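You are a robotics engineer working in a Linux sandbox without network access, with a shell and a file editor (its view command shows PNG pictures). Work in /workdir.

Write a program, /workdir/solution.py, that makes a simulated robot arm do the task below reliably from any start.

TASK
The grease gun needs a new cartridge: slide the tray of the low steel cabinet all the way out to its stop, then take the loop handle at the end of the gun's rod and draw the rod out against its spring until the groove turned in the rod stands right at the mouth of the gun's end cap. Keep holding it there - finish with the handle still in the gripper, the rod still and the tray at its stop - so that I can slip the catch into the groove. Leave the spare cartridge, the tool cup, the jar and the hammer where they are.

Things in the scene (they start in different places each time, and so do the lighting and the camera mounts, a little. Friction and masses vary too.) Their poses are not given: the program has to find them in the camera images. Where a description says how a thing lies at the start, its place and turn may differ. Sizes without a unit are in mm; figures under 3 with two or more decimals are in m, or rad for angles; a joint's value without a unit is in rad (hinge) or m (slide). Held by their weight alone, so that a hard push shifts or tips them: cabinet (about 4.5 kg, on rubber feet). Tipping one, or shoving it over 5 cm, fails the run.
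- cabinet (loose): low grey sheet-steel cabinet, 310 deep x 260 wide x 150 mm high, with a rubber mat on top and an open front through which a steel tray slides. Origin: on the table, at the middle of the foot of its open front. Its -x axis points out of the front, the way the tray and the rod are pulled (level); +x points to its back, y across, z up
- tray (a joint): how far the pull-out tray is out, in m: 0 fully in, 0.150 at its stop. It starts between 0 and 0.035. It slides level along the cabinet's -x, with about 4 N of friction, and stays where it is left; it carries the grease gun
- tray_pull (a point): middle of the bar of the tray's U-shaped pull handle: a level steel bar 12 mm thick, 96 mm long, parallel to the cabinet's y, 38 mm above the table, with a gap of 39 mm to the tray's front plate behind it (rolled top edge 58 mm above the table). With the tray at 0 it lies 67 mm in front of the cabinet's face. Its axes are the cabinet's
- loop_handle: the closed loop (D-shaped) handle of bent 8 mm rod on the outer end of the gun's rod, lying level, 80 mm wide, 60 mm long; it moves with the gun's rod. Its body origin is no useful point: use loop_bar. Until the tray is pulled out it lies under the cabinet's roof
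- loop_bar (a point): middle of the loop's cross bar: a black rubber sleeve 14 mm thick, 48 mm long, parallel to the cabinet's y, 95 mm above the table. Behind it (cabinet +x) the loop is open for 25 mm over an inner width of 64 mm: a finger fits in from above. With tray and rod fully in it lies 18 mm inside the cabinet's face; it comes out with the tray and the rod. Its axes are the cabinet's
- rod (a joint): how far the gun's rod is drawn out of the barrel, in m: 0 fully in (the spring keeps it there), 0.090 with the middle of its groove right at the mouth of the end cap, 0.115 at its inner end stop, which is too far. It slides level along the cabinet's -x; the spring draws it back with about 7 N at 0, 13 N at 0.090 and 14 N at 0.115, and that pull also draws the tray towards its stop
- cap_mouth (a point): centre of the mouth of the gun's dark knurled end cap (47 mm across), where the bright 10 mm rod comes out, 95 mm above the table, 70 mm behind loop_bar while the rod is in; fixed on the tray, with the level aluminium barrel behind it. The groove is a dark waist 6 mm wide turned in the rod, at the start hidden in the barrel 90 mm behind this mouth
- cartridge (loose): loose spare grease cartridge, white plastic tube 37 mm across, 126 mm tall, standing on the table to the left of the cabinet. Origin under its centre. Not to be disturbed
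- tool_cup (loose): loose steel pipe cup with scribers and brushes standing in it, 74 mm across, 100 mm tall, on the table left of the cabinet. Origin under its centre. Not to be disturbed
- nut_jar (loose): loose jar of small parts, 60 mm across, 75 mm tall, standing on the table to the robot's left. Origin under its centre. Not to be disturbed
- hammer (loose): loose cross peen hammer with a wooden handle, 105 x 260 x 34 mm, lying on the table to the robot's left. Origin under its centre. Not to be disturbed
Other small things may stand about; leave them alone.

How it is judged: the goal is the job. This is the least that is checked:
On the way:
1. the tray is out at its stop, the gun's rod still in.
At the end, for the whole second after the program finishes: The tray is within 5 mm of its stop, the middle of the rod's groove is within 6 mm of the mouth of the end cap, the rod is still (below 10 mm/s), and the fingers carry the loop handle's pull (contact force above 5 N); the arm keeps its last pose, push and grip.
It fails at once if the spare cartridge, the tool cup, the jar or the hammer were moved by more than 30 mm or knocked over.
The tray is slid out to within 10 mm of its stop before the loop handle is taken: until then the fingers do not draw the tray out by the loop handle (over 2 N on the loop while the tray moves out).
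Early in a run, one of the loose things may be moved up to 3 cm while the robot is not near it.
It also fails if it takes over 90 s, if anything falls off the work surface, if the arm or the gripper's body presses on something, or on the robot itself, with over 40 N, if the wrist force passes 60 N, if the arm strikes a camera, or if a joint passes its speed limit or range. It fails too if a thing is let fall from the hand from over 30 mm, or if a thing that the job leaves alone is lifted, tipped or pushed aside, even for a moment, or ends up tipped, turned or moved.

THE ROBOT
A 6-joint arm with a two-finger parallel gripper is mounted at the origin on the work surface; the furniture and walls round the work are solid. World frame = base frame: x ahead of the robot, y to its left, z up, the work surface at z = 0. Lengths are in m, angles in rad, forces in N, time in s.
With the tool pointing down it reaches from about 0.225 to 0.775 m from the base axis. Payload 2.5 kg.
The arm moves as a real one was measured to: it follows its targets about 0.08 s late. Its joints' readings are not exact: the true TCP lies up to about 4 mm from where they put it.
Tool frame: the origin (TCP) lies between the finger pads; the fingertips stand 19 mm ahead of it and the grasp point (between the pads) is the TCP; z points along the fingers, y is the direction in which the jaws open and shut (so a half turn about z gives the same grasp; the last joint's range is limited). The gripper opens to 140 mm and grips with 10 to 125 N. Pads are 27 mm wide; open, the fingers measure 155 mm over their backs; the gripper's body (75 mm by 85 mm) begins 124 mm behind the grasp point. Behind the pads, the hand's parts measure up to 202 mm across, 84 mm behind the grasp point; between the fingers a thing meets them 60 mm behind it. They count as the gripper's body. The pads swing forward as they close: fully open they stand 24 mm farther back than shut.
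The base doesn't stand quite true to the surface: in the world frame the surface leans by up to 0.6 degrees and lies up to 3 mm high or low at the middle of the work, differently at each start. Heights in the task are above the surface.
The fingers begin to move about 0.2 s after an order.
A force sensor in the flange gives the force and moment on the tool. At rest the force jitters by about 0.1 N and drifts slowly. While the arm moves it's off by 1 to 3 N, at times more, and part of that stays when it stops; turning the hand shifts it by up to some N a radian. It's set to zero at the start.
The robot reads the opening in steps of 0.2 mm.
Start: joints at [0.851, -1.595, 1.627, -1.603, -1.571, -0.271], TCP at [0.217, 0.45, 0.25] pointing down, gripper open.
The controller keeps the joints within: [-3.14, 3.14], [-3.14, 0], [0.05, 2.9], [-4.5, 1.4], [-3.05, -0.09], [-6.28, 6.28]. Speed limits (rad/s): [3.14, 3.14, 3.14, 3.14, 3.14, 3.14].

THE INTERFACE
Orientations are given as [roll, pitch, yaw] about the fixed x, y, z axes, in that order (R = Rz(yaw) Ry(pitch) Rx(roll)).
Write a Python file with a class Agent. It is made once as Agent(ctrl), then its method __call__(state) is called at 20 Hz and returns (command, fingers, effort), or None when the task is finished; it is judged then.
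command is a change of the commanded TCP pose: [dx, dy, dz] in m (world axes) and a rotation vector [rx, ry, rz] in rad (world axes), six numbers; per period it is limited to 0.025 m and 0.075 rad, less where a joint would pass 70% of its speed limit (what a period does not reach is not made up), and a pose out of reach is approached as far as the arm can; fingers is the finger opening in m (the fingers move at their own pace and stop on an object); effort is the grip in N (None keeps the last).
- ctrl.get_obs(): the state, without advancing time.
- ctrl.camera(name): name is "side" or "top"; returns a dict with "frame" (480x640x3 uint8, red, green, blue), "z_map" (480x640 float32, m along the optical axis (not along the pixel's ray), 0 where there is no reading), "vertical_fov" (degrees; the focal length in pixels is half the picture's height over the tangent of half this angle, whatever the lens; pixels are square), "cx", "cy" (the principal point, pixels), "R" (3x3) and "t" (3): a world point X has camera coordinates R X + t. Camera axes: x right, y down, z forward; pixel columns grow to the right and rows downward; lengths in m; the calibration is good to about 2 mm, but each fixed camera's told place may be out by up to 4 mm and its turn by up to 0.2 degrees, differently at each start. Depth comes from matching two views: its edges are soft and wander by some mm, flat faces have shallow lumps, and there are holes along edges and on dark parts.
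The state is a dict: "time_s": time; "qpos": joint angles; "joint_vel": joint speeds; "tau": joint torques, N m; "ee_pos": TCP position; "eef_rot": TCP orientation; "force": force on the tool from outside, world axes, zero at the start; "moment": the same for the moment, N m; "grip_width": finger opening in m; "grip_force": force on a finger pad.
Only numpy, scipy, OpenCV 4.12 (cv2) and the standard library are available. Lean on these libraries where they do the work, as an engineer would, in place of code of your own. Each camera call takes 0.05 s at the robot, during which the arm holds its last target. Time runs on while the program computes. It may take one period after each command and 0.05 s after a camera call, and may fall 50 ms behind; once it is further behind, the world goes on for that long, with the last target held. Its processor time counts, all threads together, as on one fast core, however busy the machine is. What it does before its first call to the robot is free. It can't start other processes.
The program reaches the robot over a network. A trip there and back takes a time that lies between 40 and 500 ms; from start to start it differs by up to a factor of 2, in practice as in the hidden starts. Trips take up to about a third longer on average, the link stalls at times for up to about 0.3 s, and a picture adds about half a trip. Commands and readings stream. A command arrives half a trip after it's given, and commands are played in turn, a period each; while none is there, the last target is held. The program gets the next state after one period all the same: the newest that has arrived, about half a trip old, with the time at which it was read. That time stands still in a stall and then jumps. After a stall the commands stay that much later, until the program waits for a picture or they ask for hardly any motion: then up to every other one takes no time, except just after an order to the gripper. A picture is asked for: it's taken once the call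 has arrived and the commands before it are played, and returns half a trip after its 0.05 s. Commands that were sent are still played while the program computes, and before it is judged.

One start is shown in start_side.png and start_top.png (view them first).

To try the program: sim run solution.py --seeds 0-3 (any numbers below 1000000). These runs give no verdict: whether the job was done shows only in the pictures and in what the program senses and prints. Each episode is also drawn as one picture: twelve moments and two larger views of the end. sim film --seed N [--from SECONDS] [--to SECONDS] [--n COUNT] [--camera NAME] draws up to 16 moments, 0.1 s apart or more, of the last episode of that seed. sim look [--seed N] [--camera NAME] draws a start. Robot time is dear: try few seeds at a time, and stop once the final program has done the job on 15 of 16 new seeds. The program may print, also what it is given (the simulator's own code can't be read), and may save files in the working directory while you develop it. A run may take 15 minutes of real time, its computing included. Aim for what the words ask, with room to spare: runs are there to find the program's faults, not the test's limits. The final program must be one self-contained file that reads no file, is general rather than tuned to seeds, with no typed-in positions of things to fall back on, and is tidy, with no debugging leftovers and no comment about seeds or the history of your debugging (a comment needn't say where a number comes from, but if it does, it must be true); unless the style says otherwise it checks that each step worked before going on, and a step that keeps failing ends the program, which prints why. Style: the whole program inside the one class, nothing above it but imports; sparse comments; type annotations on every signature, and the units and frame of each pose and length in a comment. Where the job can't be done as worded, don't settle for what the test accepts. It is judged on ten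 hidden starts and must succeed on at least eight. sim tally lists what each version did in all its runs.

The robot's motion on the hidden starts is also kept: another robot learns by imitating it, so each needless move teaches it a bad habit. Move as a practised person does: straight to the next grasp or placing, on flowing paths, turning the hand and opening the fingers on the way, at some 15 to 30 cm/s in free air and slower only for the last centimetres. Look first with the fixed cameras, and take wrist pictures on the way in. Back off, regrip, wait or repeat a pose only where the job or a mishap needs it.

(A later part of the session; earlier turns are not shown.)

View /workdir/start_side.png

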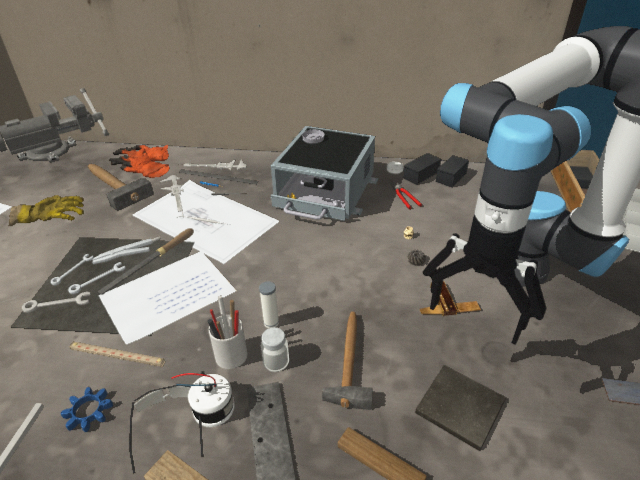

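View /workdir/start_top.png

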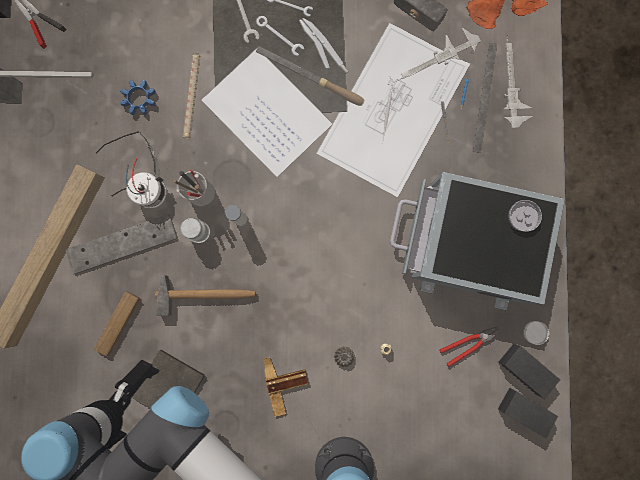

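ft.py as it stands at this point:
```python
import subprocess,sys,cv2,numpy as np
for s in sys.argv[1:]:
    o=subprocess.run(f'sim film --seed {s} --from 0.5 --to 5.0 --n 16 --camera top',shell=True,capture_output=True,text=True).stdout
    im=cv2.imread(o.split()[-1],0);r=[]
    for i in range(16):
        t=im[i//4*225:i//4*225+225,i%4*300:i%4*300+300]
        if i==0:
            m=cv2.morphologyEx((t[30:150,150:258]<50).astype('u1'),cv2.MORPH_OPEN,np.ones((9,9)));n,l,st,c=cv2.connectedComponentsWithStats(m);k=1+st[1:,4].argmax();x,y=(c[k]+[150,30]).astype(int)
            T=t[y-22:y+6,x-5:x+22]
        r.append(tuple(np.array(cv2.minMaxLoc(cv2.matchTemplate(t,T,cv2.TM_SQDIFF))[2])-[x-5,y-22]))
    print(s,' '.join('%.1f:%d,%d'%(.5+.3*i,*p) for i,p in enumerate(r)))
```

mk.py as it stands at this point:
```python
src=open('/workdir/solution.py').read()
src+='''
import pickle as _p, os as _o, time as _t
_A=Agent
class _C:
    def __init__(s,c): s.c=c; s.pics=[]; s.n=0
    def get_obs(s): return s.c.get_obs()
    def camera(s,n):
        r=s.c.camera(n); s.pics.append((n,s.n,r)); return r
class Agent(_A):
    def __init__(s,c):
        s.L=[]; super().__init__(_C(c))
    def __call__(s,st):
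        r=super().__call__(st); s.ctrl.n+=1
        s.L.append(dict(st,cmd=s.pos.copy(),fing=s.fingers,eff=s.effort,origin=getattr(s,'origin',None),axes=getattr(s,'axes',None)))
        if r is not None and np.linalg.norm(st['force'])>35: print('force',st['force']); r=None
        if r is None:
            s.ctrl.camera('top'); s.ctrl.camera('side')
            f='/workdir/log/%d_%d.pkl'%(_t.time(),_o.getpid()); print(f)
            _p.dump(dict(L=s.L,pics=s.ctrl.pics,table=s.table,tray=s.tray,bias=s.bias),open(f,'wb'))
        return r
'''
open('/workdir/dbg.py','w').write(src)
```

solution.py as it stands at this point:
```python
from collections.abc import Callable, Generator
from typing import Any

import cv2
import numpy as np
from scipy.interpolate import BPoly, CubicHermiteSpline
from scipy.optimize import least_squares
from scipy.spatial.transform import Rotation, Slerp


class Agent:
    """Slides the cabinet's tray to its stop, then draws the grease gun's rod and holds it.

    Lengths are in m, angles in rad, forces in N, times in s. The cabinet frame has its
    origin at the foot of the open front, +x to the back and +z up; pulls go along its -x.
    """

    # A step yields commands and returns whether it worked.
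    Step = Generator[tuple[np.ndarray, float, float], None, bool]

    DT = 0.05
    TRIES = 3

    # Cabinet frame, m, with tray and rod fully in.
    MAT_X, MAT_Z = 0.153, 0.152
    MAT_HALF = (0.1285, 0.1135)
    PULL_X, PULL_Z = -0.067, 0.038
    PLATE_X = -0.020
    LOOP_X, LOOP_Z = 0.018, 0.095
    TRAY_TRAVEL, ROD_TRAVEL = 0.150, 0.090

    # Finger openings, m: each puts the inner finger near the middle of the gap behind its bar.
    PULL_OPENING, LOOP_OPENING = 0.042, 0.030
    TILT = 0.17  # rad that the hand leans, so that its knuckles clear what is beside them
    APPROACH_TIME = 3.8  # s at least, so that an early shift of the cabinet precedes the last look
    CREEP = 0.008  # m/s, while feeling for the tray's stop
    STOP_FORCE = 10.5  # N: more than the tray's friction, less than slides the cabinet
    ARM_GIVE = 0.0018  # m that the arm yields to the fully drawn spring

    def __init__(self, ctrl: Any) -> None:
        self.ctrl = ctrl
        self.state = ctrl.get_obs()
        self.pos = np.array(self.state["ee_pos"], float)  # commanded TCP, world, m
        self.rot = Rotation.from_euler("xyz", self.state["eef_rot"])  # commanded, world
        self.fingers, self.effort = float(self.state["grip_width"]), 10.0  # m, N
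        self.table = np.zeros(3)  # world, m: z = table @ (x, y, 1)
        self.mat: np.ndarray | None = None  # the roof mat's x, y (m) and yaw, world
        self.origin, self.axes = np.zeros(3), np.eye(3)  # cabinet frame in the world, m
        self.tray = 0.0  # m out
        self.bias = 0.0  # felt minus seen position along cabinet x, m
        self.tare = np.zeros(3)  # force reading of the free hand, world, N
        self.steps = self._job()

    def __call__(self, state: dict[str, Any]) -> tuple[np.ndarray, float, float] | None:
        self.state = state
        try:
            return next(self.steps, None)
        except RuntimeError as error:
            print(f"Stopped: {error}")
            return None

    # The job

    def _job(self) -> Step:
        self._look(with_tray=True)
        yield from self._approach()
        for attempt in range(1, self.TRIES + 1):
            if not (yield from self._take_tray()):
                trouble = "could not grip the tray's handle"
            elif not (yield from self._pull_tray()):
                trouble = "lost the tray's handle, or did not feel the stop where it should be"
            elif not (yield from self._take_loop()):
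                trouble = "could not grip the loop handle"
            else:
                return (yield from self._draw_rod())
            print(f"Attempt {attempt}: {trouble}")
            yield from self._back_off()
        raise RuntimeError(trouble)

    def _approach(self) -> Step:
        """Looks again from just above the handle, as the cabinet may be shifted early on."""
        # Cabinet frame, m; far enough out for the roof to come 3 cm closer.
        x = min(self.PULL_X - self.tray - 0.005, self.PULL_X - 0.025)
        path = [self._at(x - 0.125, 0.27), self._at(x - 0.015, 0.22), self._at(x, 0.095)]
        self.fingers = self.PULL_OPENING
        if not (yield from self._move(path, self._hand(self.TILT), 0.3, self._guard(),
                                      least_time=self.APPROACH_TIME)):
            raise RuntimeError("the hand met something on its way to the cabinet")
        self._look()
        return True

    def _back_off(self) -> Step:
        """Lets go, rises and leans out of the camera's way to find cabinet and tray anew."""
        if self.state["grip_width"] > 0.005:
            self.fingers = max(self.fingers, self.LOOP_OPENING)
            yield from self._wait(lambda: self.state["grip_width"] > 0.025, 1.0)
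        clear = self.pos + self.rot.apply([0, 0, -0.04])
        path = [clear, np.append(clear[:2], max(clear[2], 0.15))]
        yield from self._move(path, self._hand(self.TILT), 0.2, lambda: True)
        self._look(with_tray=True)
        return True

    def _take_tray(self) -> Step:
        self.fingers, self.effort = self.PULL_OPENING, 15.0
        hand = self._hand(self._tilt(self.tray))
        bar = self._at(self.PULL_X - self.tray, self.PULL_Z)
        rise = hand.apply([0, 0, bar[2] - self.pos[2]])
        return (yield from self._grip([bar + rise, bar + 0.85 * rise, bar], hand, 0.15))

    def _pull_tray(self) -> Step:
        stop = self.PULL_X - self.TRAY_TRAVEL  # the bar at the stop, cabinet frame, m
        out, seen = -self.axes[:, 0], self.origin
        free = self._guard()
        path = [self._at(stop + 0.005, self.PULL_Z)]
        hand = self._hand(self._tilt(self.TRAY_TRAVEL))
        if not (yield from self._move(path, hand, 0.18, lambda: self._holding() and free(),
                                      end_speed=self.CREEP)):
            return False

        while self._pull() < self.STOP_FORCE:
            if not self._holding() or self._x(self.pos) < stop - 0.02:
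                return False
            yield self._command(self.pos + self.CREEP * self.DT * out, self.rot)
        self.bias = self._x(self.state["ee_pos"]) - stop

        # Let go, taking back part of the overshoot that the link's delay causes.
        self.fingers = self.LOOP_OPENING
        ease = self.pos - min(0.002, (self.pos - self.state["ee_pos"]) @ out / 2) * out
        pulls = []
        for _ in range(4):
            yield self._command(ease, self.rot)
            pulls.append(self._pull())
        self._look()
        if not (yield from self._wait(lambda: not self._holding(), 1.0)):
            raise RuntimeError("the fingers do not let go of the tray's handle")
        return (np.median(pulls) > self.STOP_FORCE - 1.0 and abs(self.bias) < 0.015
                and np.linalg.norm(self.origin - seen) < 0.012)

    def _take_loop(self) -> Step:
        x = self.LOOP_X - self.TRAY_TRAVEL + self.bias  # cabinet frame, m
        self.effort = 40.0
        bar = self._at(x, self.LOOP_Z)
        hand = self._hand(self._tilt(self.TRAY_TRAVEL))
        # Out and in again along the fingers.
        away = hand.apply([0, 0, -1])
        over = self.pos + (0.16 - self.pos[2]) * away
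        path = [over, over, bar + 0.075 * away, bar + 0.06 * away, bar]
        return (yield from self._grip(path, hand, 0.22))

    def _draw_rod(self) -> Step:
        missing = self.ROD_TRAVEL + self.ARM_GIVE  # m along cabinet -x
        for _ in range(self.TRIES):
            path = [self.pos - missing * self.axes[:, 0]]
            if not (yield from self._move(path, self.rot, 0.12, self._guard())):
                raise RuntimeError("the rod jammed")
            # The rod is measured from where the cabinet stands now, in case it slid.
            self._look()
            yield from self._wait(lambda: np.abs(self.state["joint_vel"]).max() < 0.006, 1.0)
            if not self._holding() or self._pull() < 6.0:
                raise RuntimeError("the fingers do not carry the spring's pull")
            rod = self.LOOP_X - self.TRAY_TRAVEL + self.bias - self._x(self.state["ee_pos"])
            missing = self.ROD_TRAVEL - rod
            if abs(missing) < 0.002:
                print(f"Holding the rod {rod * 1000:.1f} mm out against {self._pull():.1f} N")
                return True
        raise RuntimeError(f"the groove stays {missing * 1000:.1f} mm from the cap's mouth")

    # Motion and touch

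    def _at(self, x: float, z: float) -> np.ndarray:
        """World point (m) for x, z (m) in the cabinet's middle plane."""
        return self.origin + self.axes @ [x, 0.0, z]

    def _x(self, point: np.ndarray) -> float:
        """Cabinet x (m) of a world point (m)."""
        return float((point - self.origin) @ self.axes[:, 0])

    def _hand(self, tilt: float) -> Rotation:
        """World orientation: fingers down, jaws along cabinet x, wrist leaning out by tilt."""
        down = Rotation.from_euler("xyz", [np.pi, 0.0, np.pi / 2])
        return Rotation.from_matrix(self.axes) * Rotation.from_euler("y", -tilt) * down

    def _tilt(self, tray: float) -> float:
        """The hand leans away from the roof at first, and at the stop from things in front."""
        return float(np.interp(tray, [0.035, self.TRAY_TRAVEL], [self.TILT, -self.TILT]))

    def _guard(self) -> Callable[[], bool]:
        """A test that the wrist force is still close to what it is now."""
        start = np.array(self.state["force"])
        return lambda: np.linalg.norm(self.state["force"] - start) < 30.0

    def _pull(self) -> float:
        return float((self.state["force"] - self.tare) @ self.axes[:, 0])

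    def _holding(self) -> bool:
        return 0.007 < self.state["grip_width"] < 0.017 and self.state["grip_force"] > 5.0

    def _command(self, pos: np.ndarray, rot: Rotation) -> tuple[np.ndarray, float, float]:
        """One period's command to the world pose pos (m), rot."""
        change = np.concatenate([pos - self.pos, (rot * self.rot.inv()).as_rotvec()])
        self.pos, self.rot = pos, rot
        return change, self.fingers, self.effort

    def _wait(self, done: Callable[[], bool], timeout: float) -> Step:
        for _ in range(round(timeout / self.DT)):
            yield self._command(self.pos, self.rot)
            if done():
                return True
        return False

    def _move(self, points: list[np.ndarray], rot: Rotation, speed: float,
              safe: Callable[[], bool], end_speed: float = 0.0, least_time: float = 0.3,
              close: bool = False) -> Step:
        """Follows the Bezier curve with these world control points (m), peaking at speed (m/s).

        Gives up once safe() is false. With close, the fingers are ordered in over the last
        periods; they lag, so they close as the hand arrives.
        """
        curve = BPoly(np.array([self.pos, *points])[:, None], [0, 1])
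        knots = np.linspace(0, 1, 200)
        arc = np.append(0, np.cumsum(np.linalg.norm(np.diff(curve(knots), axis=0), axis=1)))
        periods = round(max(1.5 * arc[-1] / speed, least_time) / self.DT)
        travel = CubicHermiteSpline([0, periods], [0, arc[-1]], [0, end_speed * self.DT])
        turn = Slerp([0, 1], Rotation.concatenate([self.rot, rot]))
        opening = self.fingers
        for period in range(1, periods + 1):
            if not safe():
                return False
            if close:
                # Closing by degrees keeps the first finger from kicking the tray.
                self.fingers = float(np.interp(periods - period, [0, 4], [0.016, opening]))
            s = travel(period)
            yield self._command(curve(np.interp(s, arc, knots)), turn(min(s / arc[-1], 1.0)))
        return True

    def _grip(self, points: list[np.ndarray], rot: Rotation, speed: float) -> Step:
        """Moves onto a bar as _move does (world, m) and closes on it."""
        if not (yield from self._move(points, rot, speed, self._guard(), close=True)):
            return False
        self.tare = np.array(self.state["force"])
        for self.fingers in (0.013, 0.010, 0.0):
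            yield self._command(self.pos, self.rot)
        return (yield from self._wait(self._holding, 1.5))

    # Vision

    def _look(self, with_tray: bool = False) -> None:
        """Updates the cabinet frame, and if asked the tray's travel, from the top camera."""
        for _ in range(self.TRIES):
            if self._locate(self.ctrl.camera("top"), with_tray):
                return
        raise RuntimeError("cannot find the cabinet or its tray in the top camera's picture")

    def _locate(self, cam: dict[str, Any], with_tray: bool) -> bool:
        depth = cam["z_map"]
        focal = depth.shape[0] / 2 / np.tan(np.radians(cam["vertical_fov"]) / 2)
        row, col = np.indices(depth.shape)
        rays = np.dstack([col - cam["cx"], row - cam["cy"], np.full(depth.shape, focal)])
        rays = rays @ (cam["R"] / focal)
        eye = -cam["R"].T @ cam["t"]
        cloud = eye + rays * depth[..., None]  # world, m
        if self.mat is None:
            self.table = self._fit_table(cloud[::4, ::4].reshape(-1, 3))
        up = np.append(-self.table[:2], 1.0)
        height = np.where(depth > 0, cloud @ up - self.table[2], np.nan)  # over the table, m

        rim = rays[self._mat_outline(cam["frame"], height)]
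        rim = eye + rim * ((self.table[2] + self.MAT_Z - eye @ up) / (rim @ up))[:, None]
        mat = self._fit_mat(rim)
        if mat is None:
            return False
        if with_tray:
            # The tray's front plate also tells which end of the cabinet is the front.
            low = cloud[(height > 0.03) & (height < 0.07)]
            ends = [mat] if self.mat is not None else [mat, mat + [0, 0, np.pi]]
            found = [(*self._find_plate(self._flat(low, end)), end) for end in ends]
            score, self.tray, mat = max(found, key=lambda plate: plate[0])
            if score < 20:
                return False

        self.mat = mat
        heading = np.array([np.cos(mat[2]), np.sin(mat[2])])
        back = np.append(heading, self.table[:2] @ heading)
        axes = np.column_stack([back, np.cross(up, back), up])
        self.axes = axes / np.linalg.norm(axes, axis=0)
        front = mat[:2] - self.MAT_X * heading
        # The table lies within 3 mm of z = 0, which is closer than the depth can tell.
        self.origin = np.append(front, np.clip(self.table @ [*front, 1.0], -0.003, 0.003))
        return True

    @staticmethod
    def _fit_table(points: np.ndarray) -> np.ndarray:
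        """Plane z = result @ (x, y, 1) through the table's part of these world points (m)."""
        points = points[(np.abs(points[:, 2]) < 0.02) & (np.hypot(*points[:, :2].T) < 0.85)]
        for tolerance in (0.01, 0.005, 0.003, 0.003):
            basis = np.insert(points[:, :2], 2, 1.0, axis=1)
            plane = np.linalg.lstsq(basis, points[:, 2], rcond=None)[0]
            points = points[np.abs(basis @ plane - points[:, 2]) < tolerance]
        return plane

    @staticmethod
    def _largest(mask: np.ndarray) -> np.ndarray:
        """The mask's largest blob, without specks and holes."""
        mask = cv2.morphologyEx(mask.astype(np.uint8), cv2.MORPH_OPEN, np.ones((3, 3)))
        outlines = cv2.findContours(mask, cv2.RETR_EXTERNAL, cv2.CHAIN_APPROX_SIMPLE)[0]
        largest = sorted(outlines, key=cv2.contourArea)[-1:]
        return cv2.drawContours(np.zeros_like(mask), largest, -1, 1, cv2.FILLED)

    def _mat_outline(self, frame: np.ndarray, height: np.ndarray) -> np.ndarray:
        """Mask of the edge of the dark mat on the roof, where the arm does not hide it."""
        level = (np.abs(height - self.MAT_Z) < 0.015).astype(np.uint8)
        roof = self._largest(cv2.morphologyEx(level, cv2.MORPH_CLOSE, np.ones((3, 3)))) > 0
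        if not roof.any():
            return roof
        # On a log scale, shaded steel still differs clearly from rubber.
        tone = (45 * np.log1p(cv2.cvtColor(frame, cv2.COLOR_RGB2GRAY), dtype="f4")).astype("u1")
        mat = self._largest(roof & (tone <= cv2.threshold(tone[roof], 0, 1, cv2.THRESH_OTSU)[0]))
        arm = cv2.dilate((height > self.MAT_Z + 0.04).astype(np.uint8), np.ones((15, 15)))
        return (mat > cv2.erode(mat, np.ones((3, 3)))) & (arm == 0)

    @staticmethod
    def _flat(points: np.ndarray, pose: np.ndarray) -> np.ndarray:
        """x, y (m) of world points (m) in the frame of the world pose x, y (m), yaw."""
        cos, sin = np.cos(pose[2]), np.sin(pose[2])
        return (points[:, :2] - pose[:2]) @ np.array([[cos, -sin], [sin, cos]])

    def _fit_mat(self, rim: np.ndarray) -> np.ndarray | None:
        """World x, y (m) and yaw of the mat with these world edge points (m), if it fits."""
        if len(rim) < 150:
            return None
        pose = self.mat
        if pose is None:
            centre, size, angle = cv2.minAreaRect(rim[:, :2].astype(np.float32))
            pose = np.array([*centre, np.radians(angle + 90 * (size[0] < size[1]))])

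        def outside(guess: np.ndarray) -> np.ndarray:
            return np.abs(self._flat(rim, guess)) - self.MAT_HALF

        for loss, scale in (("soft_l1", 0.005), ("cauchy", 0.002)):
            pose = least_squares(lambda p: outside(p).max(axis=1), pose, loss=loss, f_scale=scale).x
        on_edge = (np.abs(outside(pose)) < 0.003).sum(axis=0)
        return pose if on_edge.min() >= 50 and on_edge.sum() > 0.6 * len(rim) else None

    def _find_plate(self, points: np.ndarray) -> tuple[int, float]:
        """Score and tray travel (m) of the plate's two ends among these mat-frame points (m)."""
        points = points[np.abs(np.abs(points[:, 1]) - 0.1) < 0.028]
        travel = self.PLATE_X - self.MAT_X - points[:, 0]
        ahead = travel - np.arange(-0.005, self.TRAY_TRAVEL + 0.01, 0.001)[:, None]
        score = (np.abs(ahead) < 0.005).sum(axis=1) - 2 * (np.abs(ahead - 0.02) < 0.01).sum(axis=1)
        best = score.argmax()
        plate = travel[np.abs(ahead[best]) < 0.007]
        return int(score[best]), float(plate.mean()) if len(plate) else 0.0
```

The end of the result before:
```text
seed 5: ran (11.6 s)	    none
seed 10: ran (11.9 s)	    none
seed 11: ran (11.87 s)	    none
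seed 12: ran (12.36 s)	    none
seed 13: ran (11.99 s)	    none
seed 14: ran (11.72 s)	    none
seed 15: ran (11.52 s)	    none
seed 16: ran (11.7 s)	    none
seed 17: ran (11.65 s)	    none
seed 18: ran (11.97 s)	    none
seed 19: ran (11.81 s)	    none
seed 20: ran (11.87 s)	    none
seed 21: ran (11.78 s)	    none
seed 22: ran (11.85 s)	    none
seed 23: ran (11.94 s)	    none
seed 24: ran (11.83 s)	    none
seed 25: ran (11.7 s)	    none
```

```bash
cd /workdir; python3 - <<'E'
s=open('dbg3.py').read()
s=s.replace("o=self.origin; t0=0\n","o=self.origin; t0=0\n        yield from self._move([self._at(-.3,.26)],self._hand(self.TILT),.4,lambda:True)\n")
open('dbg3.py','w').write(s)
E
(sim run dbg3.py --seeds 5; sim run dbg3.py --seeds 0; sim run dbg3.py --seeds 10-12) | grep -E "shift b|none|ran|top" | paste - -; python3 ft.py 4
```

```text
seed 5: ran (6.17 s)	    shift between 4.12 4.62 [-24. -14.  -0.]
seed 0: ran (5.27 s)	    shift between 3.28 3.73 [17.  1.  0.]
seed 10: ran (5.33 s)	    shift between 3.37 3.79 [21. -3.  0.]
seed 11: ran (5.4 s)	    shift between 3.33 3.72 [-27.   2.   0.]
seed 12: ran (5.05 s)	    shift between 2.63 3.39 [-14.  -8.   0.]
4 0.5:0,0 0.8:0,0 1.1:0,0 1.4:0,0 1.7:0,0 2.0:0,0 2.3:0,0 2.6:0,0 2.9:0,0 3.2:0,0 3.5:1,-3 3.8:1,-3 4.1:1,-3 4.4:1,-3 4.7:1,-3 5.0:1,-3
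```

```bash
cd /workdir; python3 - <<'E'
s=open('solution.py').read()
def rep(a,b):
    global s
    assert s.count(a)==1,a
    s=s.replace(a,b)
a=s.index("    def _approach");b=s.index("    def _take_tray")
s=s[:a]+'''    def _approach(self) -> Step:
        """Hovers by the handle until the cabinet's early shift is seen or no longer due."""
        first, deadline = self.origin, self.state["time_s"] + self.SHIFT_TIME
        x = self.PULL_X - self.tray - 0.025  # cabinet frame, m; leaves room for the shift
        path = [self._at(x - 0.125, 0.27), self._at(x - 0.02, 0.24), self._at(x, 0.135)]
        self.fingers = self.PULL_OPENING
        if not (yield from self._move(path, self._hand(self.TILT), 0.27, self._guard())):
            raise RuntimeError("the hand met something on its way to the cabinet")
        self._look()
        while np.linalg.norm(self.origin - first) < 0.004 and self.state["time_s"] < deadline:
            yield self._command(self.pos, self.rot)
            self._look()
        return True

    def _back_off(self) -> Step:
        """Lets go, rises and leans out of the camera's way to find cabinet and tray anew."""
        # Empty fingers stay shut: opened inside a handle, they would wedge in it.
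        if not (yield from self._wait(lambda: self.state["grip_width"] < 0.003, 0.6)):
            self.fingers = max(self.fingers, self.LOOP_OPENING)
            yield from self._wait(lambda: self.state["grip_width"] > 0.025, 1.0)
        clear = self.pos + self.rot.apply([0, 0, -0.04])
        path = [clear, np.append(clear[:2], max(clear[2], 0.15))]
        if not (yield from self._move(path, self._hand(self.TILT), 0.15,
                                      lambda: self.state["force"][2] - self.tare[2] > -15.0)):
            raise RuntimeError("the hand is caught in a handle")
        self._look(with_tray=True)
        return True

'''+s[b:]
a=s.index("    APPROACH_TIME");b=s.index("    CREEP =")
s=s[:a]+"    SHIFT_TIME = 5.5  # s after setting off in which the cabinet may still be shifted\n"+s[b:]
rep("""end_speed: float = 0.0, least_time: float = 0.3,
              close: bool = False)""","end_speed: float = 0.0, close: bool = False)")
rep("round(max(1.5 * arc[-1] / speed, least_time) / self.DT)","max(6, round(1.5 * arc[-1] / speed / self.DT))")
rep("[bar + rise, bar + 0.85 * rise, bar], hand, 0.15)","[bar + 0.8 * rise, bar + 0.7 * rise, bar], hand, 0.17)")
open('solution.py','w').write(s)
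E
mv log/* old; python3 mk.py; sed 's/SHIFT_TIME = 5.5/SHIFT_TIME = 0.0/; s/self.TILT), 0.27, self._guard/self.TILT), 0.6, self._guard/; s/self._at(x, 0.135)/self._at(x+.02, 0.095)/' dbg.py > dbg2.py; sim run dbg2.py --seeds 5;  sim run dbg.py --seeds 5; sim run dbg.py --seeds 10-13; python3 sm.py log/*
```

```text
seed 5: ran (17.32 s)
  peaks (forces smoothed over 0.04 s; joint_speed as a share of its limit): {'wrist_N': 2.15, 'joint_speed': 0.32}
  printed:
    Attempt 1: could not grip the tray's handle
    Attempt 2: could not grip the tray's handle
    Attempt 3: could not grip the tray's handle
    Stopped: could not grip the tray's handle
    /workdir/log/1799215556_2430.pkl
seed 5 drawn, picture: /workdir/pics/film_48_5.png
1 run
seed 5: ran (15.62 s)
  peaks (forces smoothed over 0.04 s; joint_speed as a share of its limit): {'wrist_N': 17.87, 'joint_speed': 0.17}
  printed:
    Holding the rod 90.1 mm out against 13.2 N
    /workdir/log/1799215578_2449.pkl
seed 5 drawn, picture: /workdir/pics/film_49_5.png
1 run
seed 10: ran (16.16 s)
  peaks (forces smoothed over 0.04 s; joint_speed as a share of its limit): {'wrist_N': 17.72, 'joint_speed': 0.21}
  printed:
    Holding the rod 90.4 mm out against 14.1 N
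    /workdir/log/1799215603_2470.pkl
seed 11: ran (14.19 s)
  peaks (forces smoothed over 0.04 s; joint_speed as a share of its limit): {'wrist_N': 18.39, 'joint_speed': 0.19}
  printed:
    Holding the rod 90.2 mm out against 12.7 N
    /workdir/log/1799215602_2471.pkl
seed 12: ran (15.77 s)
  peaks (forces smoothed over 0.04 s; joint_speed as a share of its limit): {'wrist_N': 21.1, 'joint_speed': 0.17}
  printed:
    Holding the rod 90.0 mm out against 11.5 N
    /workdir/log/1799215601_2475.pkl
seed 13: ran (14.92 s)
  peaks (forces smoothed over 0.04 s; joint_speed as a share of its limit): {'wrist_N': 18.5, 'joint_speed': 0.17}
  printed:
    Holding the rod 90.0 mm out against 12.5 N
    /workdir/log/1799215603_2474.pkl
seed 10 drawn, picture: /workdir/pics/film_53_10.png
seed 11 drawn, picture: /workdir/pics/film_53_11.png
seed 12 drawn, picture: /workdir/pics/film_53_12.png
seed 13 drawn, picture: /workdir/pics/film_53_13.png
4 run
log/1799215556_2430.pkl yaw -55 tray 28.1 T 14.5 [604.3  10.9  -1.0] bias 0.0 obst -358.0
   looks [(0, True, [24.4, 14.3]), (29, True, [24.4, 14.4]), (96, True, [-0.0, 0.0]), (175, True, [0.0, -0.0])] t2 2.42
log/1799215578_2449.pkl yaw -55 tray 27.4 T 13.4 [603.6  12.6  -1.0] bias -1.1 obst -357.0
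   looks [(0, True, [26.2, 14.0]), (61, True, [26.2, 14.0]), (62, True, [26.2, 14.0]), (63, True, [1.8, -0.4]), (144, True, [-0.0, 0.0])] t2 4.09
   close 42:0.0 42:1.7 42:0.3 42:1.0 36:0.3 28:0.4 22:0.4 14:-2.3 13:-2.0 11:-2.1 11:-2.5 11:-2.5 11:-2.5 11:-2.5 | Fyz [0.1 1.0]
   close 30:0.0 30:-0.9 30:-1.7 30:-1.3 28:-0.9 25:-1.1 20:-0.6 19:-0.7 15:-1.0 13:-0.0 12:-0.3 12:-0.9 12:-0.5 12:-0.5 | Fyz [-0.8  2.4]
   pull med [ 6.7 -2.0  4.3] absmax [21.2  4.5  6.9] dur 2.6
log/1799215601_2475.pkl yaw -66 tray 32.3 T 13.1 [651.6 -54.4   1.8] bias 2.4 obst -447.0
   looks [(0, True, [15.6, 7.8]), (69, True, [1.7, -0.1]), (143, True, [-0.0, -0.0])] t2 4.59
   close 42:0.0 42:-0.2 42:-0.6 42:-0.7 36:0.5 29:-0.2 23:-0.2 16:-0.1 13:0.6 11:2.4 11:2.9 11:2.7 11:2.6 11:2.7 | Fyz [-0.2  4.0]
   close 30:0.0 30:-0.6 30:-0.5 30:-1.3 26:-1.3 22:-1.2 20:-1.4 19:-1.6 15:-1.0 13:-0.5 12:-0.5 12:-0.7 12:-0.4 12:-0.5 | Fyz [-0.6  1.5]
   pull med [ 4.6 -2.2  5.0] absmax [16.6  5.9  9.3] dur 2.2
log/1799215602_2471.pkl yaw -67 tray 6.7 T 12.0 [495.7 -53.1  -3.0] bias 0.1 obst -579.0
   looks [(0, True, [28.1, -2.3]), (62, True, [1.2, 0.1]), (141, True, [-0.0, 0.0])] t2 3.72
   close 42:0.0 42:-0.6 42:1.5 36:0.0 30:0.2 30:0.1 23:-0.3 22:-0.2 15:0.0 11:-1.8 11:-1.6 11:-1.7 11:-1.7 11:-1.7 | Fyz [-1.0  1.4]
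   close 30:0.0 30:-0.4 30:-0.8 30:-0.4 27:-0.2 24:0.1 20:0.6 19:0.2 15:0.2 12:-0.2 12:0.1 12:-0.2 12:-0.1 12:-0.2 | Fyz [0.3 3.0]
   pull med [ 5.6 -0.8  1.5] absmax [20.6  3.9  4.8] dur 2.5
log/1799215603_2470.pkl yaw -63 tray 16.8 T 13.9 [ 557.4 -243.8   -1.8] bias -2.3 obst -692.0
   looks [(0, True, [-17.3, 2.8]), (78, True, [3.5, -0.0]), (172, True, [-0.1, 0.1])] t2 4.66
   close 42:0.0 42:-0.6 42:-0.4 42:0.4 38:0.5 32:0.2 23:-0.3 19:-0.1 15:-0.0 11:-2.6 11:-2.3 11:-2.3 11:-2.4 11:-2.5 | Fyz [-1.3  1.9]
   close 30:0.0 30:-1.2 30:-0.2 30:-0.4 30:-1.0 27:-0.4 20:-0.6 16:-0.4 14:3.1 12:-0.3 12:-0.1 12:-0.0 12:-0.1 12:-0.1 | Fyz [0.1 1.3]
   pull med [ 3.6 -1.5  2.6] absmax [17.8  2.7  5.6] dur 3.0
log/1799215603_2474.pkl yaw -70 tray 27.2 T 12.7 [ 599.3 -126.1   -1.4] bias -2.9 obst -410.0
   looks [(0, True, [-21.7, 15.1]), (68, True, [1.6, -0.0]), (154, True, [0.0, -0.1])] t2 4.17
   close 42:0.0 42:-0.3 42:0.3 42:1.0 42:0.6 37:0.3 27:0.2 20:0.4 14:-6.6 11:0.6 11:-2.8 11:-2.5 11:-2.3 11:-2.2 | Fyz [ 0.7 -0.3]
   close 30:0.0 30:-0.9 30:-1.2 30:-1.4 27:-1.4 23:-1.2 23:-1.4 17:-1.3 15:-1.3 13:0.2 12:0.0 12:-0.1 12:-0.0 12:0.2 | Fyz [0.3 1.3]
   pull med [ 6.8 -1.0  3.8] absmax [20.0  4.1  6.6] dur 2.8
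```

```bash
cd /workdir; python3 - <<'E'
s=open('solution.py').read()
def rep(a,b):
    global s
    assert s.count(a)==1,a
    s=s.replace(a,b)
rep("""        first, deadline = self.origin, self.state["time_s"] + self.SHIFT_TIME
""","        first = self.origin\n")
rep("""        while np.linalg.norm(self.origin - first) < 0.004 and self.state["time_s"] < deadline:
""","""        while (np.linalg.norm(self.origin - first) < 0.004
               and self.state["time_s"] < self.SHIFT_TIME):
""")
rep("s after setting off in which the cabinet may still be shifted","s into the run until which the cabinet may still be shifted")
open('solution.py','w').write(s)
E
sed -i '/>35/d' mk.py; cat mk.py | grep -n force; mv log/* old; python3 mk.py; sed 's/SHIFT_TIME = 5.5/SHIFT_TIME = 0.0/; s/self.TILT), 0.27, self._guard/self.TILT), 0.42, self._guard/; s/self._at(x, 0.135)/self._at(x+.015, 0.095)/' dbg.py > dbg2.py; sim run dbg2.py --seeds 5; sim run dbg2.py --seeds 7; python3 sm.py log/*; cat solution.py
```

```text
seed 5: ran (16.76 s)
  peaks (forces smoothed over 0.04 s; joint_speed as a share of its limit): {'wrist_N': 17.46, 'joint_speed': 0.24}
  printed:
    Attempt 1: lost the tray's handle, or did not feel the stop where it should be
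    Holding the rod 90.0 mm out against 12.1 N
    /workdir/log/1799215645_2567.pkl
seed 5 drawn, picture: /workdir/pics/film_54_5.png
1 run
seed 7: stopped at 10.97 s: the program stopped with an error, or used up its computing time (10.97 s)
  peaks (forces smoothed over 0.04 s; joint_speed as a share of its limit): {'wrist_N': 18.77, 'joint_speed': 0.23}
  printed:
    Traceback (most recent call last):
      File "/workdir/dbg2.py", line 370, in __call__
        r=super().__call__(st); s.ctrl.n+=1
      File "/workdir/dbg2.py", line 57, in __call__
        return next(self.steps, None)
      File "/workdir/dbg2.py", line 70, in _job
        elif not (yield from self._pull_tray()):
                  ^^^^^^^^^^^^^^^^^^^^^^^^^^^^
      File "/workdir/dbg2.py", line 122, in _pull_tray
        if not (yield from self._move(path, hand, 0.18, lambda: self._holding() and free(),
                ^^^^^^^^^^^^^^^^^^^^^^^^^^^^^^^^^^^^^^^^^^^^^^^^^^^^^^^^^^^^^^^^^^^^^^^^^^^
      File "/workdir/dbg2.py", line 238, in _move
        yield self._command(curve(np.interp(s, arc, knots)), turn(min(s / arc[-1], 1.0)))
                                                             ~~~~^^^^^^^^^^^^^^^^^^^^^^^
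      File "scipy/spatial/transform/_rotation.pyx", line 3816, in scipy.spatial.transform._rotation.Slerp.__call__
    ValueError: Interpolation times must be within the range [0, 1], both inclusive.
    Attempt 1: lost the tray's handle, or did not feel the stop where it should be
seed 7 drawn, picture: /workdir/pics/film_55_7.png
1 run
log/1799215645_2567.pkl yaw -55 tray 125.2 T 14.4 [603.4  12.8  -1.0] bias -1.1 obst -356.0
   looks [(0, True, [26.5, 14.0]), (42, True, [26.6, 14.1]), (104, True, [2.0, -0.3]), (173, True, [0.0, -0.0])] t2 3.16
   close 42:0.0 42:0.4 41:0.9 40:0.8 33:0.7 22:0.6 17:0.5 15:0.5 13:-2.4 11:-2.0 11:-2.2 11:-2.6 11:-2.5 11:-2.4 | Fyz [-1.2  0.4]
   close 42:0.0 42:0.9 42:1.1 38:0.4 33:0.4 27:0.1 22:0.2 22:0.2 22:0.2 11:0.9 11:1.2 11:1.2 11:0.9 11:0.8 | Fyz [-0.1  1.0]
   close 30:0.0 30:0.2 30:1.4 28:0.8 25:0.7 22:0.6 19:0.6 19:0.6 15:0.8 12:0.6 12:1.0 12:0.9 12:1.0 12:1.1 | Fyz [-0.6  2.2]
   pull med [ 5.6 -0.5 -1.4] absmax [7.4 2.7 6.6] dur 0.9
from collections.abc import Callable, Generator
from typing import Any

import cv2
import numpy as np
from scipy.interpolate import BPoly, CubicHermiteSpline
from scipy.optimize import least_squares
from scipy.spatial.transform import Rotation, Slerp


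class Agent:
    """Slides the cabinet's tray to its stop, then draws the grease gun's rod and holds it.

    Lengths are in m, angles in rad, forces in N, times in s. The cabinet frame has its
    origin at the foot of the open front, +x to the back and +z up; pulls go along its -x.
    """

    # A step yields commands and returns whether it worked.
    Step = Generator[tuple[np.ndarray, float, float], None, bool]

    DT = 0.05
    TRIES = 3

    # Cabinet frame, m, with tray and rod fully in.
    MAT_X, MAT_Z = 0.153, 0.152
    MAT_HALF = (0.1285, 0.1135)
    PULL_X, PULL_Z = -0.067, 0.038
    PLATE_X = -0.020
    LOOP_X, LOOP_Z = 0.018, 0.095
    TRAY_TRAVEL, ROD_TRAVEL = 0.150, 0.090

    # Finger openings, m: each puts the inner finger near the middle of the gap behind its bar.
    PULL_OPENING, LOOP_OPENING = 0.042, 0.030
    TILT = 0.17  # rad that the hand leans, so that its knuckles clear what is beside them
    SHIFT_TIME = 5.5  # s into the run until which the cabinet may still be shifted
    CREEP = 0.008  # m/s, while feeling for the tray's stop
    STOP_FORCE = 10.5  # N: more than the tray's friction, less than slides the cabinet
    ARM_GIVE = 0.0018  # m that the arm yields to the fully drawn spring

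    def __init__(self, ctrl: Any) -> None:
        self.ctrl = ctrl
        self.state = ctrl.get_obs()
        self.pos = np.array(self.state["ee_pos"], float)  # commanded TCP, world, m
        self.rot = Rotation.from_euler("xyz", self.state["eef_rot"])  # commanded, world
        self.fingers, self.effort = float(self.state["grip_width"]), 10.0  # m, N
        self.table = np.zeros(3)  # world, m: z = table @ (x, y, 1)
        self.mat: np.ndarray | None = None  # the roof mat's x, y (m) and yaw, world
        self.origin, self.axes = np.zeros(3), np.eye(3)  # cabinet frame in the world, m
        self.tray = 0.0  # m out
        self.bias = 0.0  # felt minus seen position along cabinet x, m
        self.tare = np.zeros(3)  # force reading of the free hand, world, N
        self.steps = self._job()

    def __call__(self, state: dict[str, Any]) -> tuple[np.ndarray, float, float] | None:
        self.state = state
        try:
            return next(self.steps, None)
        except RuntimeError as error:
            print(f"Stopped: {error}")
            return None

    # The job

    def _job(self) -> Step:
        self._look(with_tray=True)
        yield from self._approach()
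        for attempt in range(1, self.TRIES + 1):
            if not (yield from self._take_tray()):
                trouble = "could not grip the tray's handle"
            elif not (yield from self._pull_tray()):
                trouble = "lost the tray's handle, or did not feel the stop where it should be"
            elif not (yield from self._take_loop()):
                trouble = "could not grip the loop handle"
            else:
                return (yield from self._draw_rod())
            print(f"Attempt {attempt}: {trouble}")
            yield from self._back_off()
        raise RuntimeError(trouble)

    def _approach(self) -> Step:
        """Hovers by the handle until the cabinet's early shift is seen or no longer due."""
        first = self.origin
        x = self.PULL_X - self.tray - 0.025  # cabinet frame, m; leaves room for the shift
        path = [self._at(x - 0.125, 0.27), self._at(x - 0.02, 0.24), self._at(x, 0.135)]
        self.fingers = self.PULL_OPENING
        if not (yield from self._move(path, self._hand(self.TILT), 0.27, self._guard())):
            raise RuntimeError("the hand met something on its way to the cabinet")
        self._look()
        while (np.linalg.norm(self.origin - first) < 0.004
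               and self.state["time_s"] < self.SHIFT_TIME):
            yield self._command(self.pos, self.rot)
            self._look()
        return True

    def _back_off(self) -> Step:
        """Lets go, rises and leans out of the camera's way to find cabinet and tray anew."""
        # Empty fingers stay shut: opened inside a handle, they would wedge in it.
        if not (yield from self._wait(lambda: self.state["grip_width"] < 0.003, 0.6)):
            self.fingers = max(self.fingers, self.LOOP_OPENING)
            yield from self._wait(lambda: self.state["grip_width"] > 0.025, 1.0)
        clear = self.pos + self.rot.apply([0, 0, -0.04])
        path = [clear, np.append(clear[:2], max(clear[2], 0.15))]
        if not (yield from self._move(path, self._hand(self.TILT), 0.15,
                                      lambda: self.state["force"][2] - self.tare[2] > -15.0)):
            raise RuntimeError("the hand is caught in a handle")
        self._look(with_tray=True)
        return True

    def _take_tray(self) -> Step:
        self.fingers, self.effort = self.PULL_OPENING, 15.0
        hand = self._hand(self._tilt(self.tray))
        bar = self._at(self.PULL_X - self.tray, self.PULL_Z)
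        rise = hand.apply([0, 0, bar[2] - self.pos[2]])
        return (yield from self._grip([bar + 0.8 * rise, bar + 0.7 * rise, bar], hand, 0.17))

    def _pull_tray(self) -> Step:
        stop = self.PULL_X - self.TRAY_TRAVEL  # the bar at the stop, cabinet frame, m
        out, seen = -self.axes[:, 0], self.origin
        free = self._guard()
        path = [self._at(stop + 0.005, self.PULL_Z)]
        hand = self._hand(self._tilt(self.TRAY_TRAVEL))
        if not (yield from self._move(path, hand, 0.18, lambda: self._holding() and free(),
                                      end_speed=self.CREEP)):
            return False

        while self._pull() < self.STOP_FORCE:
            if not self._holding() or self._x(self.pos) < stop - 0.02:
                return False
            yield self._command(self.pos + self.CREEP * self.DT * out, self.rot)
        self.bias = self._x(self.state["ee_pos"]) - stop

        # Let go, taking back part of the overshoot that the link's delay causes.
        self.fingers = self.LOOP_OPENING
        ease = self.pos - min(0.002, (self.pos - self.state["ee_pos"]) @ out / 2) * out
        pulls = []
        for _ in range(4):
            yield self._command(ease, self.rot)
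            pulls.append(self._pull())
        self._look()
        if not (yield from self._wait(lambda: not self._holding(), 1.0)):
            raise RuntimeError("the fingers do not let go of the tray's handle")
        return (np.median(pulls) > self.STOP_FORCE - 1.0 and abs(self.bias) < 0.015
                and np.linalg.norm(self.origin - seen) < 0.012)

    def _take_loop(self) -> Step:
        x = self.LOOP_X - self.TRAY_TRAVEL + self.bias  # cabinet frame, m
        self.effort = 40.0
        bar = self._at(x, self.LOOP_Z)
        hand = self._hand(self._tilt(self.TRAY_TRAVEL))
        # Out and in again along the fingers.
        away = hand.apply([0, 0, -1])
        over = self.pos + (0.16 - self.pos[2]) * away
        path = [over, over, bar + 0.075 * away, bar + 0.06 * away, bar]
        return (yield from self._grip(path, hand, 0.22))

    def _draw_rod(self) -> Step:
        missing = self.ROD_TRAVEL + self.ARM_GIVE  # m along cabinet -x
        for _ in range(self.TRIES):
            path = [self.pos - missing * self.axes[:, 0]]
            if not (yield from self._move(path, self.rot, 0.12, self._guard())):
                raise RuntimeError("the rod jammed")
            # The rod is measured from where the cabinet stands now, in case it slid.
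            self._look()
            yield from self._wait(lambda: np.abs(self.state["joint_vel"]).max() < 0.006, 1.0)
            if not self._holding() or self._pull() < 6.0:
                raise RuntimeError("the fingers do not carry the spring's pull")
            rod = self.LOOP_X - self.TRAY_TRAVEL + self.bias - self._x(self.state["ee_pos"])
            missing = self.ROD_TRAVEL - rod
            if abs(missing) < 0.002:
                print(f"Holding the rod {rod * 1000:.1f} mm out against {self._pull():.1f} N")
                return True
        raise RuntimeError(f"the groove stays {missing * 1000:.1f} mm from the cap's mouth")

    # Motion and touch

    def _at(self, x: float, z: float) -> np.ndarray:
        """World point (m) for x, z (m) in the cabinet's middle plane."""
        return self.origin + self.axes @ [x, 0.0, z]

    def _x(self, point: np.ndarray) -> float:
        """Cabinet x (m) of a world point (m)."""
        return float((point - self.origin) @ self.axes[:, 0])

    def _hand(self, tilt: float) -> Rotation:
        """World orientation: fingers down, jaws along cabinet x, wrist leaning out by tilt."""
        down = Rotation.from_euler("xyz", [np.pi, 0.0, np.pi / 2])
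        return Rotation.from_matrix(self.axes) * Rotation.from_euler("y", -tilt) * down

    def _tilt(self, tray: float) -> float:
        """The hand leans away from the roof at first, and at the stop from things in front."""
        return float(np.interp(tray, [0.035, self.TRAY_TRAVEL], [self.TILT, -self.TILT]))

    def _guard(self) -> Callable[[], bool]:
        """A test that the wrist force is still close to what it is now."""
        start = np.array(self.state["force"])
        return lambda: np.linalg.norm(self.state["force"] - start) < 30.0

    def _pull(self) -> float:
        return float((self.state["force"] - self.tare) @ self.axes[:, 0])

    def _holding(self) -> bool:
        return 0.007 < self.state["grip_width"] < 0.017 and self.state["grip_force"] > 5.0

    def _command(self, pos: np.ndarray, rot: Rotation) -> tuple[np.ndarray, float, float]:
        """One period's command to the world pose pos (m), rot."""
        change = np.concatenate([pos - self.pos, (rot * self.rot.inv()).as_rotvec()])
        self.pos, self.rot = pos, rot
        return change, self.fingers, self.effort

    def _wait(self, done: Callable[[], bool], timeout: float) -> Step:
        for _ in range(round(timeout / self.DT)):
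            yield self._command(self.pos, self.rot)
            if done():
                return True
        return False

    def _move(self, points: list[np.ndarray], rot: Rotation, speed: float,
              safe: Callable[[], bool], end_speed: float = 0.0, close: bool = False) -> Step:
        """Follows the Bezier curve with these world control points (m), peaking at speed (m/s).

        Gives up once safe() is false. With close, the fingers are ordered in over the last
        periods; they lag, so they close as the hand arrives.
        """
        curve = BPoly(np.array([self.pos, *points])[:, None], [0, 1])
        knots = np.linspace(0, 1, 200)
        arc = np.append(0, np.cumsum(np.linalg.norm(np.diff(curve(knots), axis=0), axis=1)))
        periods = max(6, round(1.5 * arc[-1] / speed / self.DT))
        travel = CubicHermiteSpline([0, periods], [0, arc[-1]], [0, end_speed * self.DT])
        turn = Slerp([0, 1], Rotation.concatenate([self.rot, rot]))
        opening = self.fingers
        for period in range(1, periods + 1):
            if not safe():
                return False
            if close:
                # Closing by degrees keeps the first finger from kicking the tray.
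                self.fingers = float(np.interp(periods - period, [0, 4], [0.016, opening]))
            s = travel(period)
            yield self._command(curve(np.interp(s, arc, knots)), turn(min(s / arc[-1], 1.0)))
        return True

    def _grip(self, points: list[np.ndarray], rot: Rotation, speed: float) -> Step:
        """Moves onto a bar as _move does (world, m) and closes on it."""
        if not (yield from self._move(points, rot, speed, self._guard(), close=True)):
            return False
        self.tare = np.array(self.state["force"])
        for self.fingers in (0.013, 0.010, 0.0):
            yield self._command(self.pos, self.rot)
        return (yield from self._wait(self._holding, 1.5))

    # Vision

    def _look(self, with_tray: bool = False) -> None:
        """Updates the cabinet frame, and if asked the tray's travel, from the top camera."""
        for _ in range(self.TRIES):
            if self._locate(self.ctrl.camera("top"), with_tray):
                return
        raise RuntimeError("cannot find the cabinet or its tray in the top camera's picture")

    def _locate(self, cam: dict[str, Any], with_tray: bool) -> bool:
        depth = cam["z_map"]
        focal = depth.shape[0] / 2 / np.tan(np.radians(cam["vertical_fov"]) / 2)
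        row, col = np.indices(depth.shape)
        rays = np.dstack([col - cam["cx"], row - cam["cy"], np.full(depth.shape, focal)])
        rays = rays @ (cam["R"] / focal)
        eye = -cam["R"].T @ cam["t"]
        cloud = eye + rays * depth[..., None]  # world, m
        if self.mat is None:
            self.table = self._fit_table(cloud[::4, ::4].reshape(-1, 3))
        up = np.append(-self.table[:2], 1.0)
        height = np.where(depth > 0, cloud @ up - self.table[2], np.nan)  # over the table, m

        rim = rays[self._mat_outline(cam["frame"], height)]
        rim = eye + rim * ((self.table[2] + self.MAT_Z - eye @ up) / (rim @ up))[:, None]
        mat = self._fit_mat(rim)
        if mat is None:
            return False
        if with_tray:
            # The tray's front plate also tells which end of the cabinet is the front.
            low = cloud[(height > 0.03) & (height < 0.07)]
            ends = [mat] if self.mat is not None else [mat, mat + [0, 0, np.pi]]
            found = [(*self._find_plate(self._flat(low, end)), end) for end in ends]
            score, self.tray, mat = max(found, key=lambda plate: plate[0])
            if score < 20:
                return False

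        self.mat = mat
        heading = np.array([np.cos(mat[2]), np.sin(mat[2])])
        back = np.append(heading, self.table[:2] @ heading)
        axes = np.column_stack([back, np.cross(up, back), up])
        self.axes = axes / np.linalg.norm(axes, axis=0)
        front = mat[:2] - self.MAT_X * heading
        # The table lies within 3 mm of z = 0, which is closer than the depth can tell.
        self.origin = np.append(front, np.clip(self.table @ [*front, 1.0], -0.003, 0.003))
        return True

    @staticmethod
    def _fit_table(points: np.ndarray) -> np.ndarray:
        """Plane z = result @ (x, y, 1) through the table's part of these world points (m)."""
        points = points[(np.abs(points[:, 2]) < 0.02) & (np.hypot(*points[:, :2].T) < 0.85)]
        for tolerance in (0.01, 0.005, 0.003, 0.003):
            basis = np.insert(points[:, :2], 2, 1.0, axis=1)
            plane = np.linalg.lstsq(basis, points[:, 2], rcond=None)[0]
            points = points[np.abs(basis @ plane - points[:, 2]) < tolerance]
        return plane

    @staticmethod
    def _largest(mask: np.ndarray) -> np.ndarray:
        """The mask's largest blob, without specks and holes."""
        mask = cv2.morphologyEx(mask.astype(np.uint8), cv2.MORPH_OPEN, np.ones((3, 3)))
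        outlines = cv2.findContours(mask, cv2.RETR_EXTERNAL, cv2.CHAIN_APPROX_SIMPLE)[0]
        largest = sorted(outlines, key=cv2.contourArea)[-1:]
        return cv2.drawContours(np.zeros_like(mask), largest, -1, 1, cv2.FILLED)

    def _mat_outline(self, frame: np.ndarray, height: np.ndarray) -> np.ndarray:
        """Mask of the edge of the dark mat on the roof, where the arm does not hide it."""
        level = (np.abs(height - self.MAT_Z) < 0.015).astype(np.uint8)
        roof = self._largest(cv2.morphologyEx(level, cv2.MORPH_CLOSE, np.ones((3, 3)))) > 0
        if not roof.any():
            return roof
        # On a log scale, shaded steel still differs clearly from rubber.
        tone = (45 * np.log1p(cv2.cvtColor(frame, cv2.COLOR_RGB2GRAY), dtype="f4")).astype("u1")
        mat = self._largest(roof & (tone <= cv2.threshold(tone[roof], 0, 1, cv2.THRESH_OTSU)[0]))
        arm = cv2.dilate((height > self.MAT_Z + 0.04).astype(np.uint8), np.ones((15, 15)))
        return (mat > cv2.erode(mat, np.ones((3, 3)))) & (arm == 0)

    @staticmethod
    def _flat(points: np.ndarray, pose: np.ndarray) -> np.ndarray:
        """x, y (m) of world points (m) in the frame of the world pose x, y (m), yaw."""
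        cos, sin = np.cos(pose[2]), np.sin(pose[2])
        return (points[:, :2] - pose[:2]) @ np.array([[cos, -sin], [sin, cos]])

    def _fit_mat(self, rim: np.ndarray) -> np.ndarray | None:
        """World x, y (m) and yaw of the mat with these world edge points (m), if it fits."""
        if len(rim) < 150:
            return None
        pose = self.mat
        if pose is None:
            centre, size, angle = cv2.minAreaRect(rim[:, :2].astype(np.float32))
            pose = np.array([*centre, np.radians(angle + 90 * (size[0] < size[1]))])

        def outside(guess: np.ndarray) -> np.ndarray:
            return np.abs(self._flat(rim, guess)) - self.MAT_HALF

        for loss, scale in (("soft_l1", 0.005), ("cauchy", 0.002)):
            pose = least_squares(lambda p: outside(p).max(axis=1), pose, loss=loss, f_scale=scale).x
        on_edge = (np.abs(outside(pose)) < 0.003).sum(axis=0)
        return pose if on_edge.min() >= 50 and on_edge.sum() > 0.6 * len(rim) else None

    def _find_plate(self, points: np.ndarray) -> tuple[int, float]:
        """Score and tray travel (m) of the plate's two ends among these mat-frame points (m)."""
        points = points[np.abs(np.abs(points[:, 1]) - 0.1) < 0.028]
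        travel = self.PLATE_X - self.MAT_X - points[:, 0]
        ahead = travel - np.arange(-0.005, self.TRAY_TRAVEL + 0.01, 0.001)[:, None]
        score = (np.abs(ahead) < 0.005).sum(axis=1) - 2 * (np.abs(ahead - 0.02) < 0.01).sum(axis=1)
        best = score.argmax()
        plate = travel[np.abs(ahead[best]) < 0.007]
        return int(score[best]), float(plate.mean()) if len(plate) else 0.0
```

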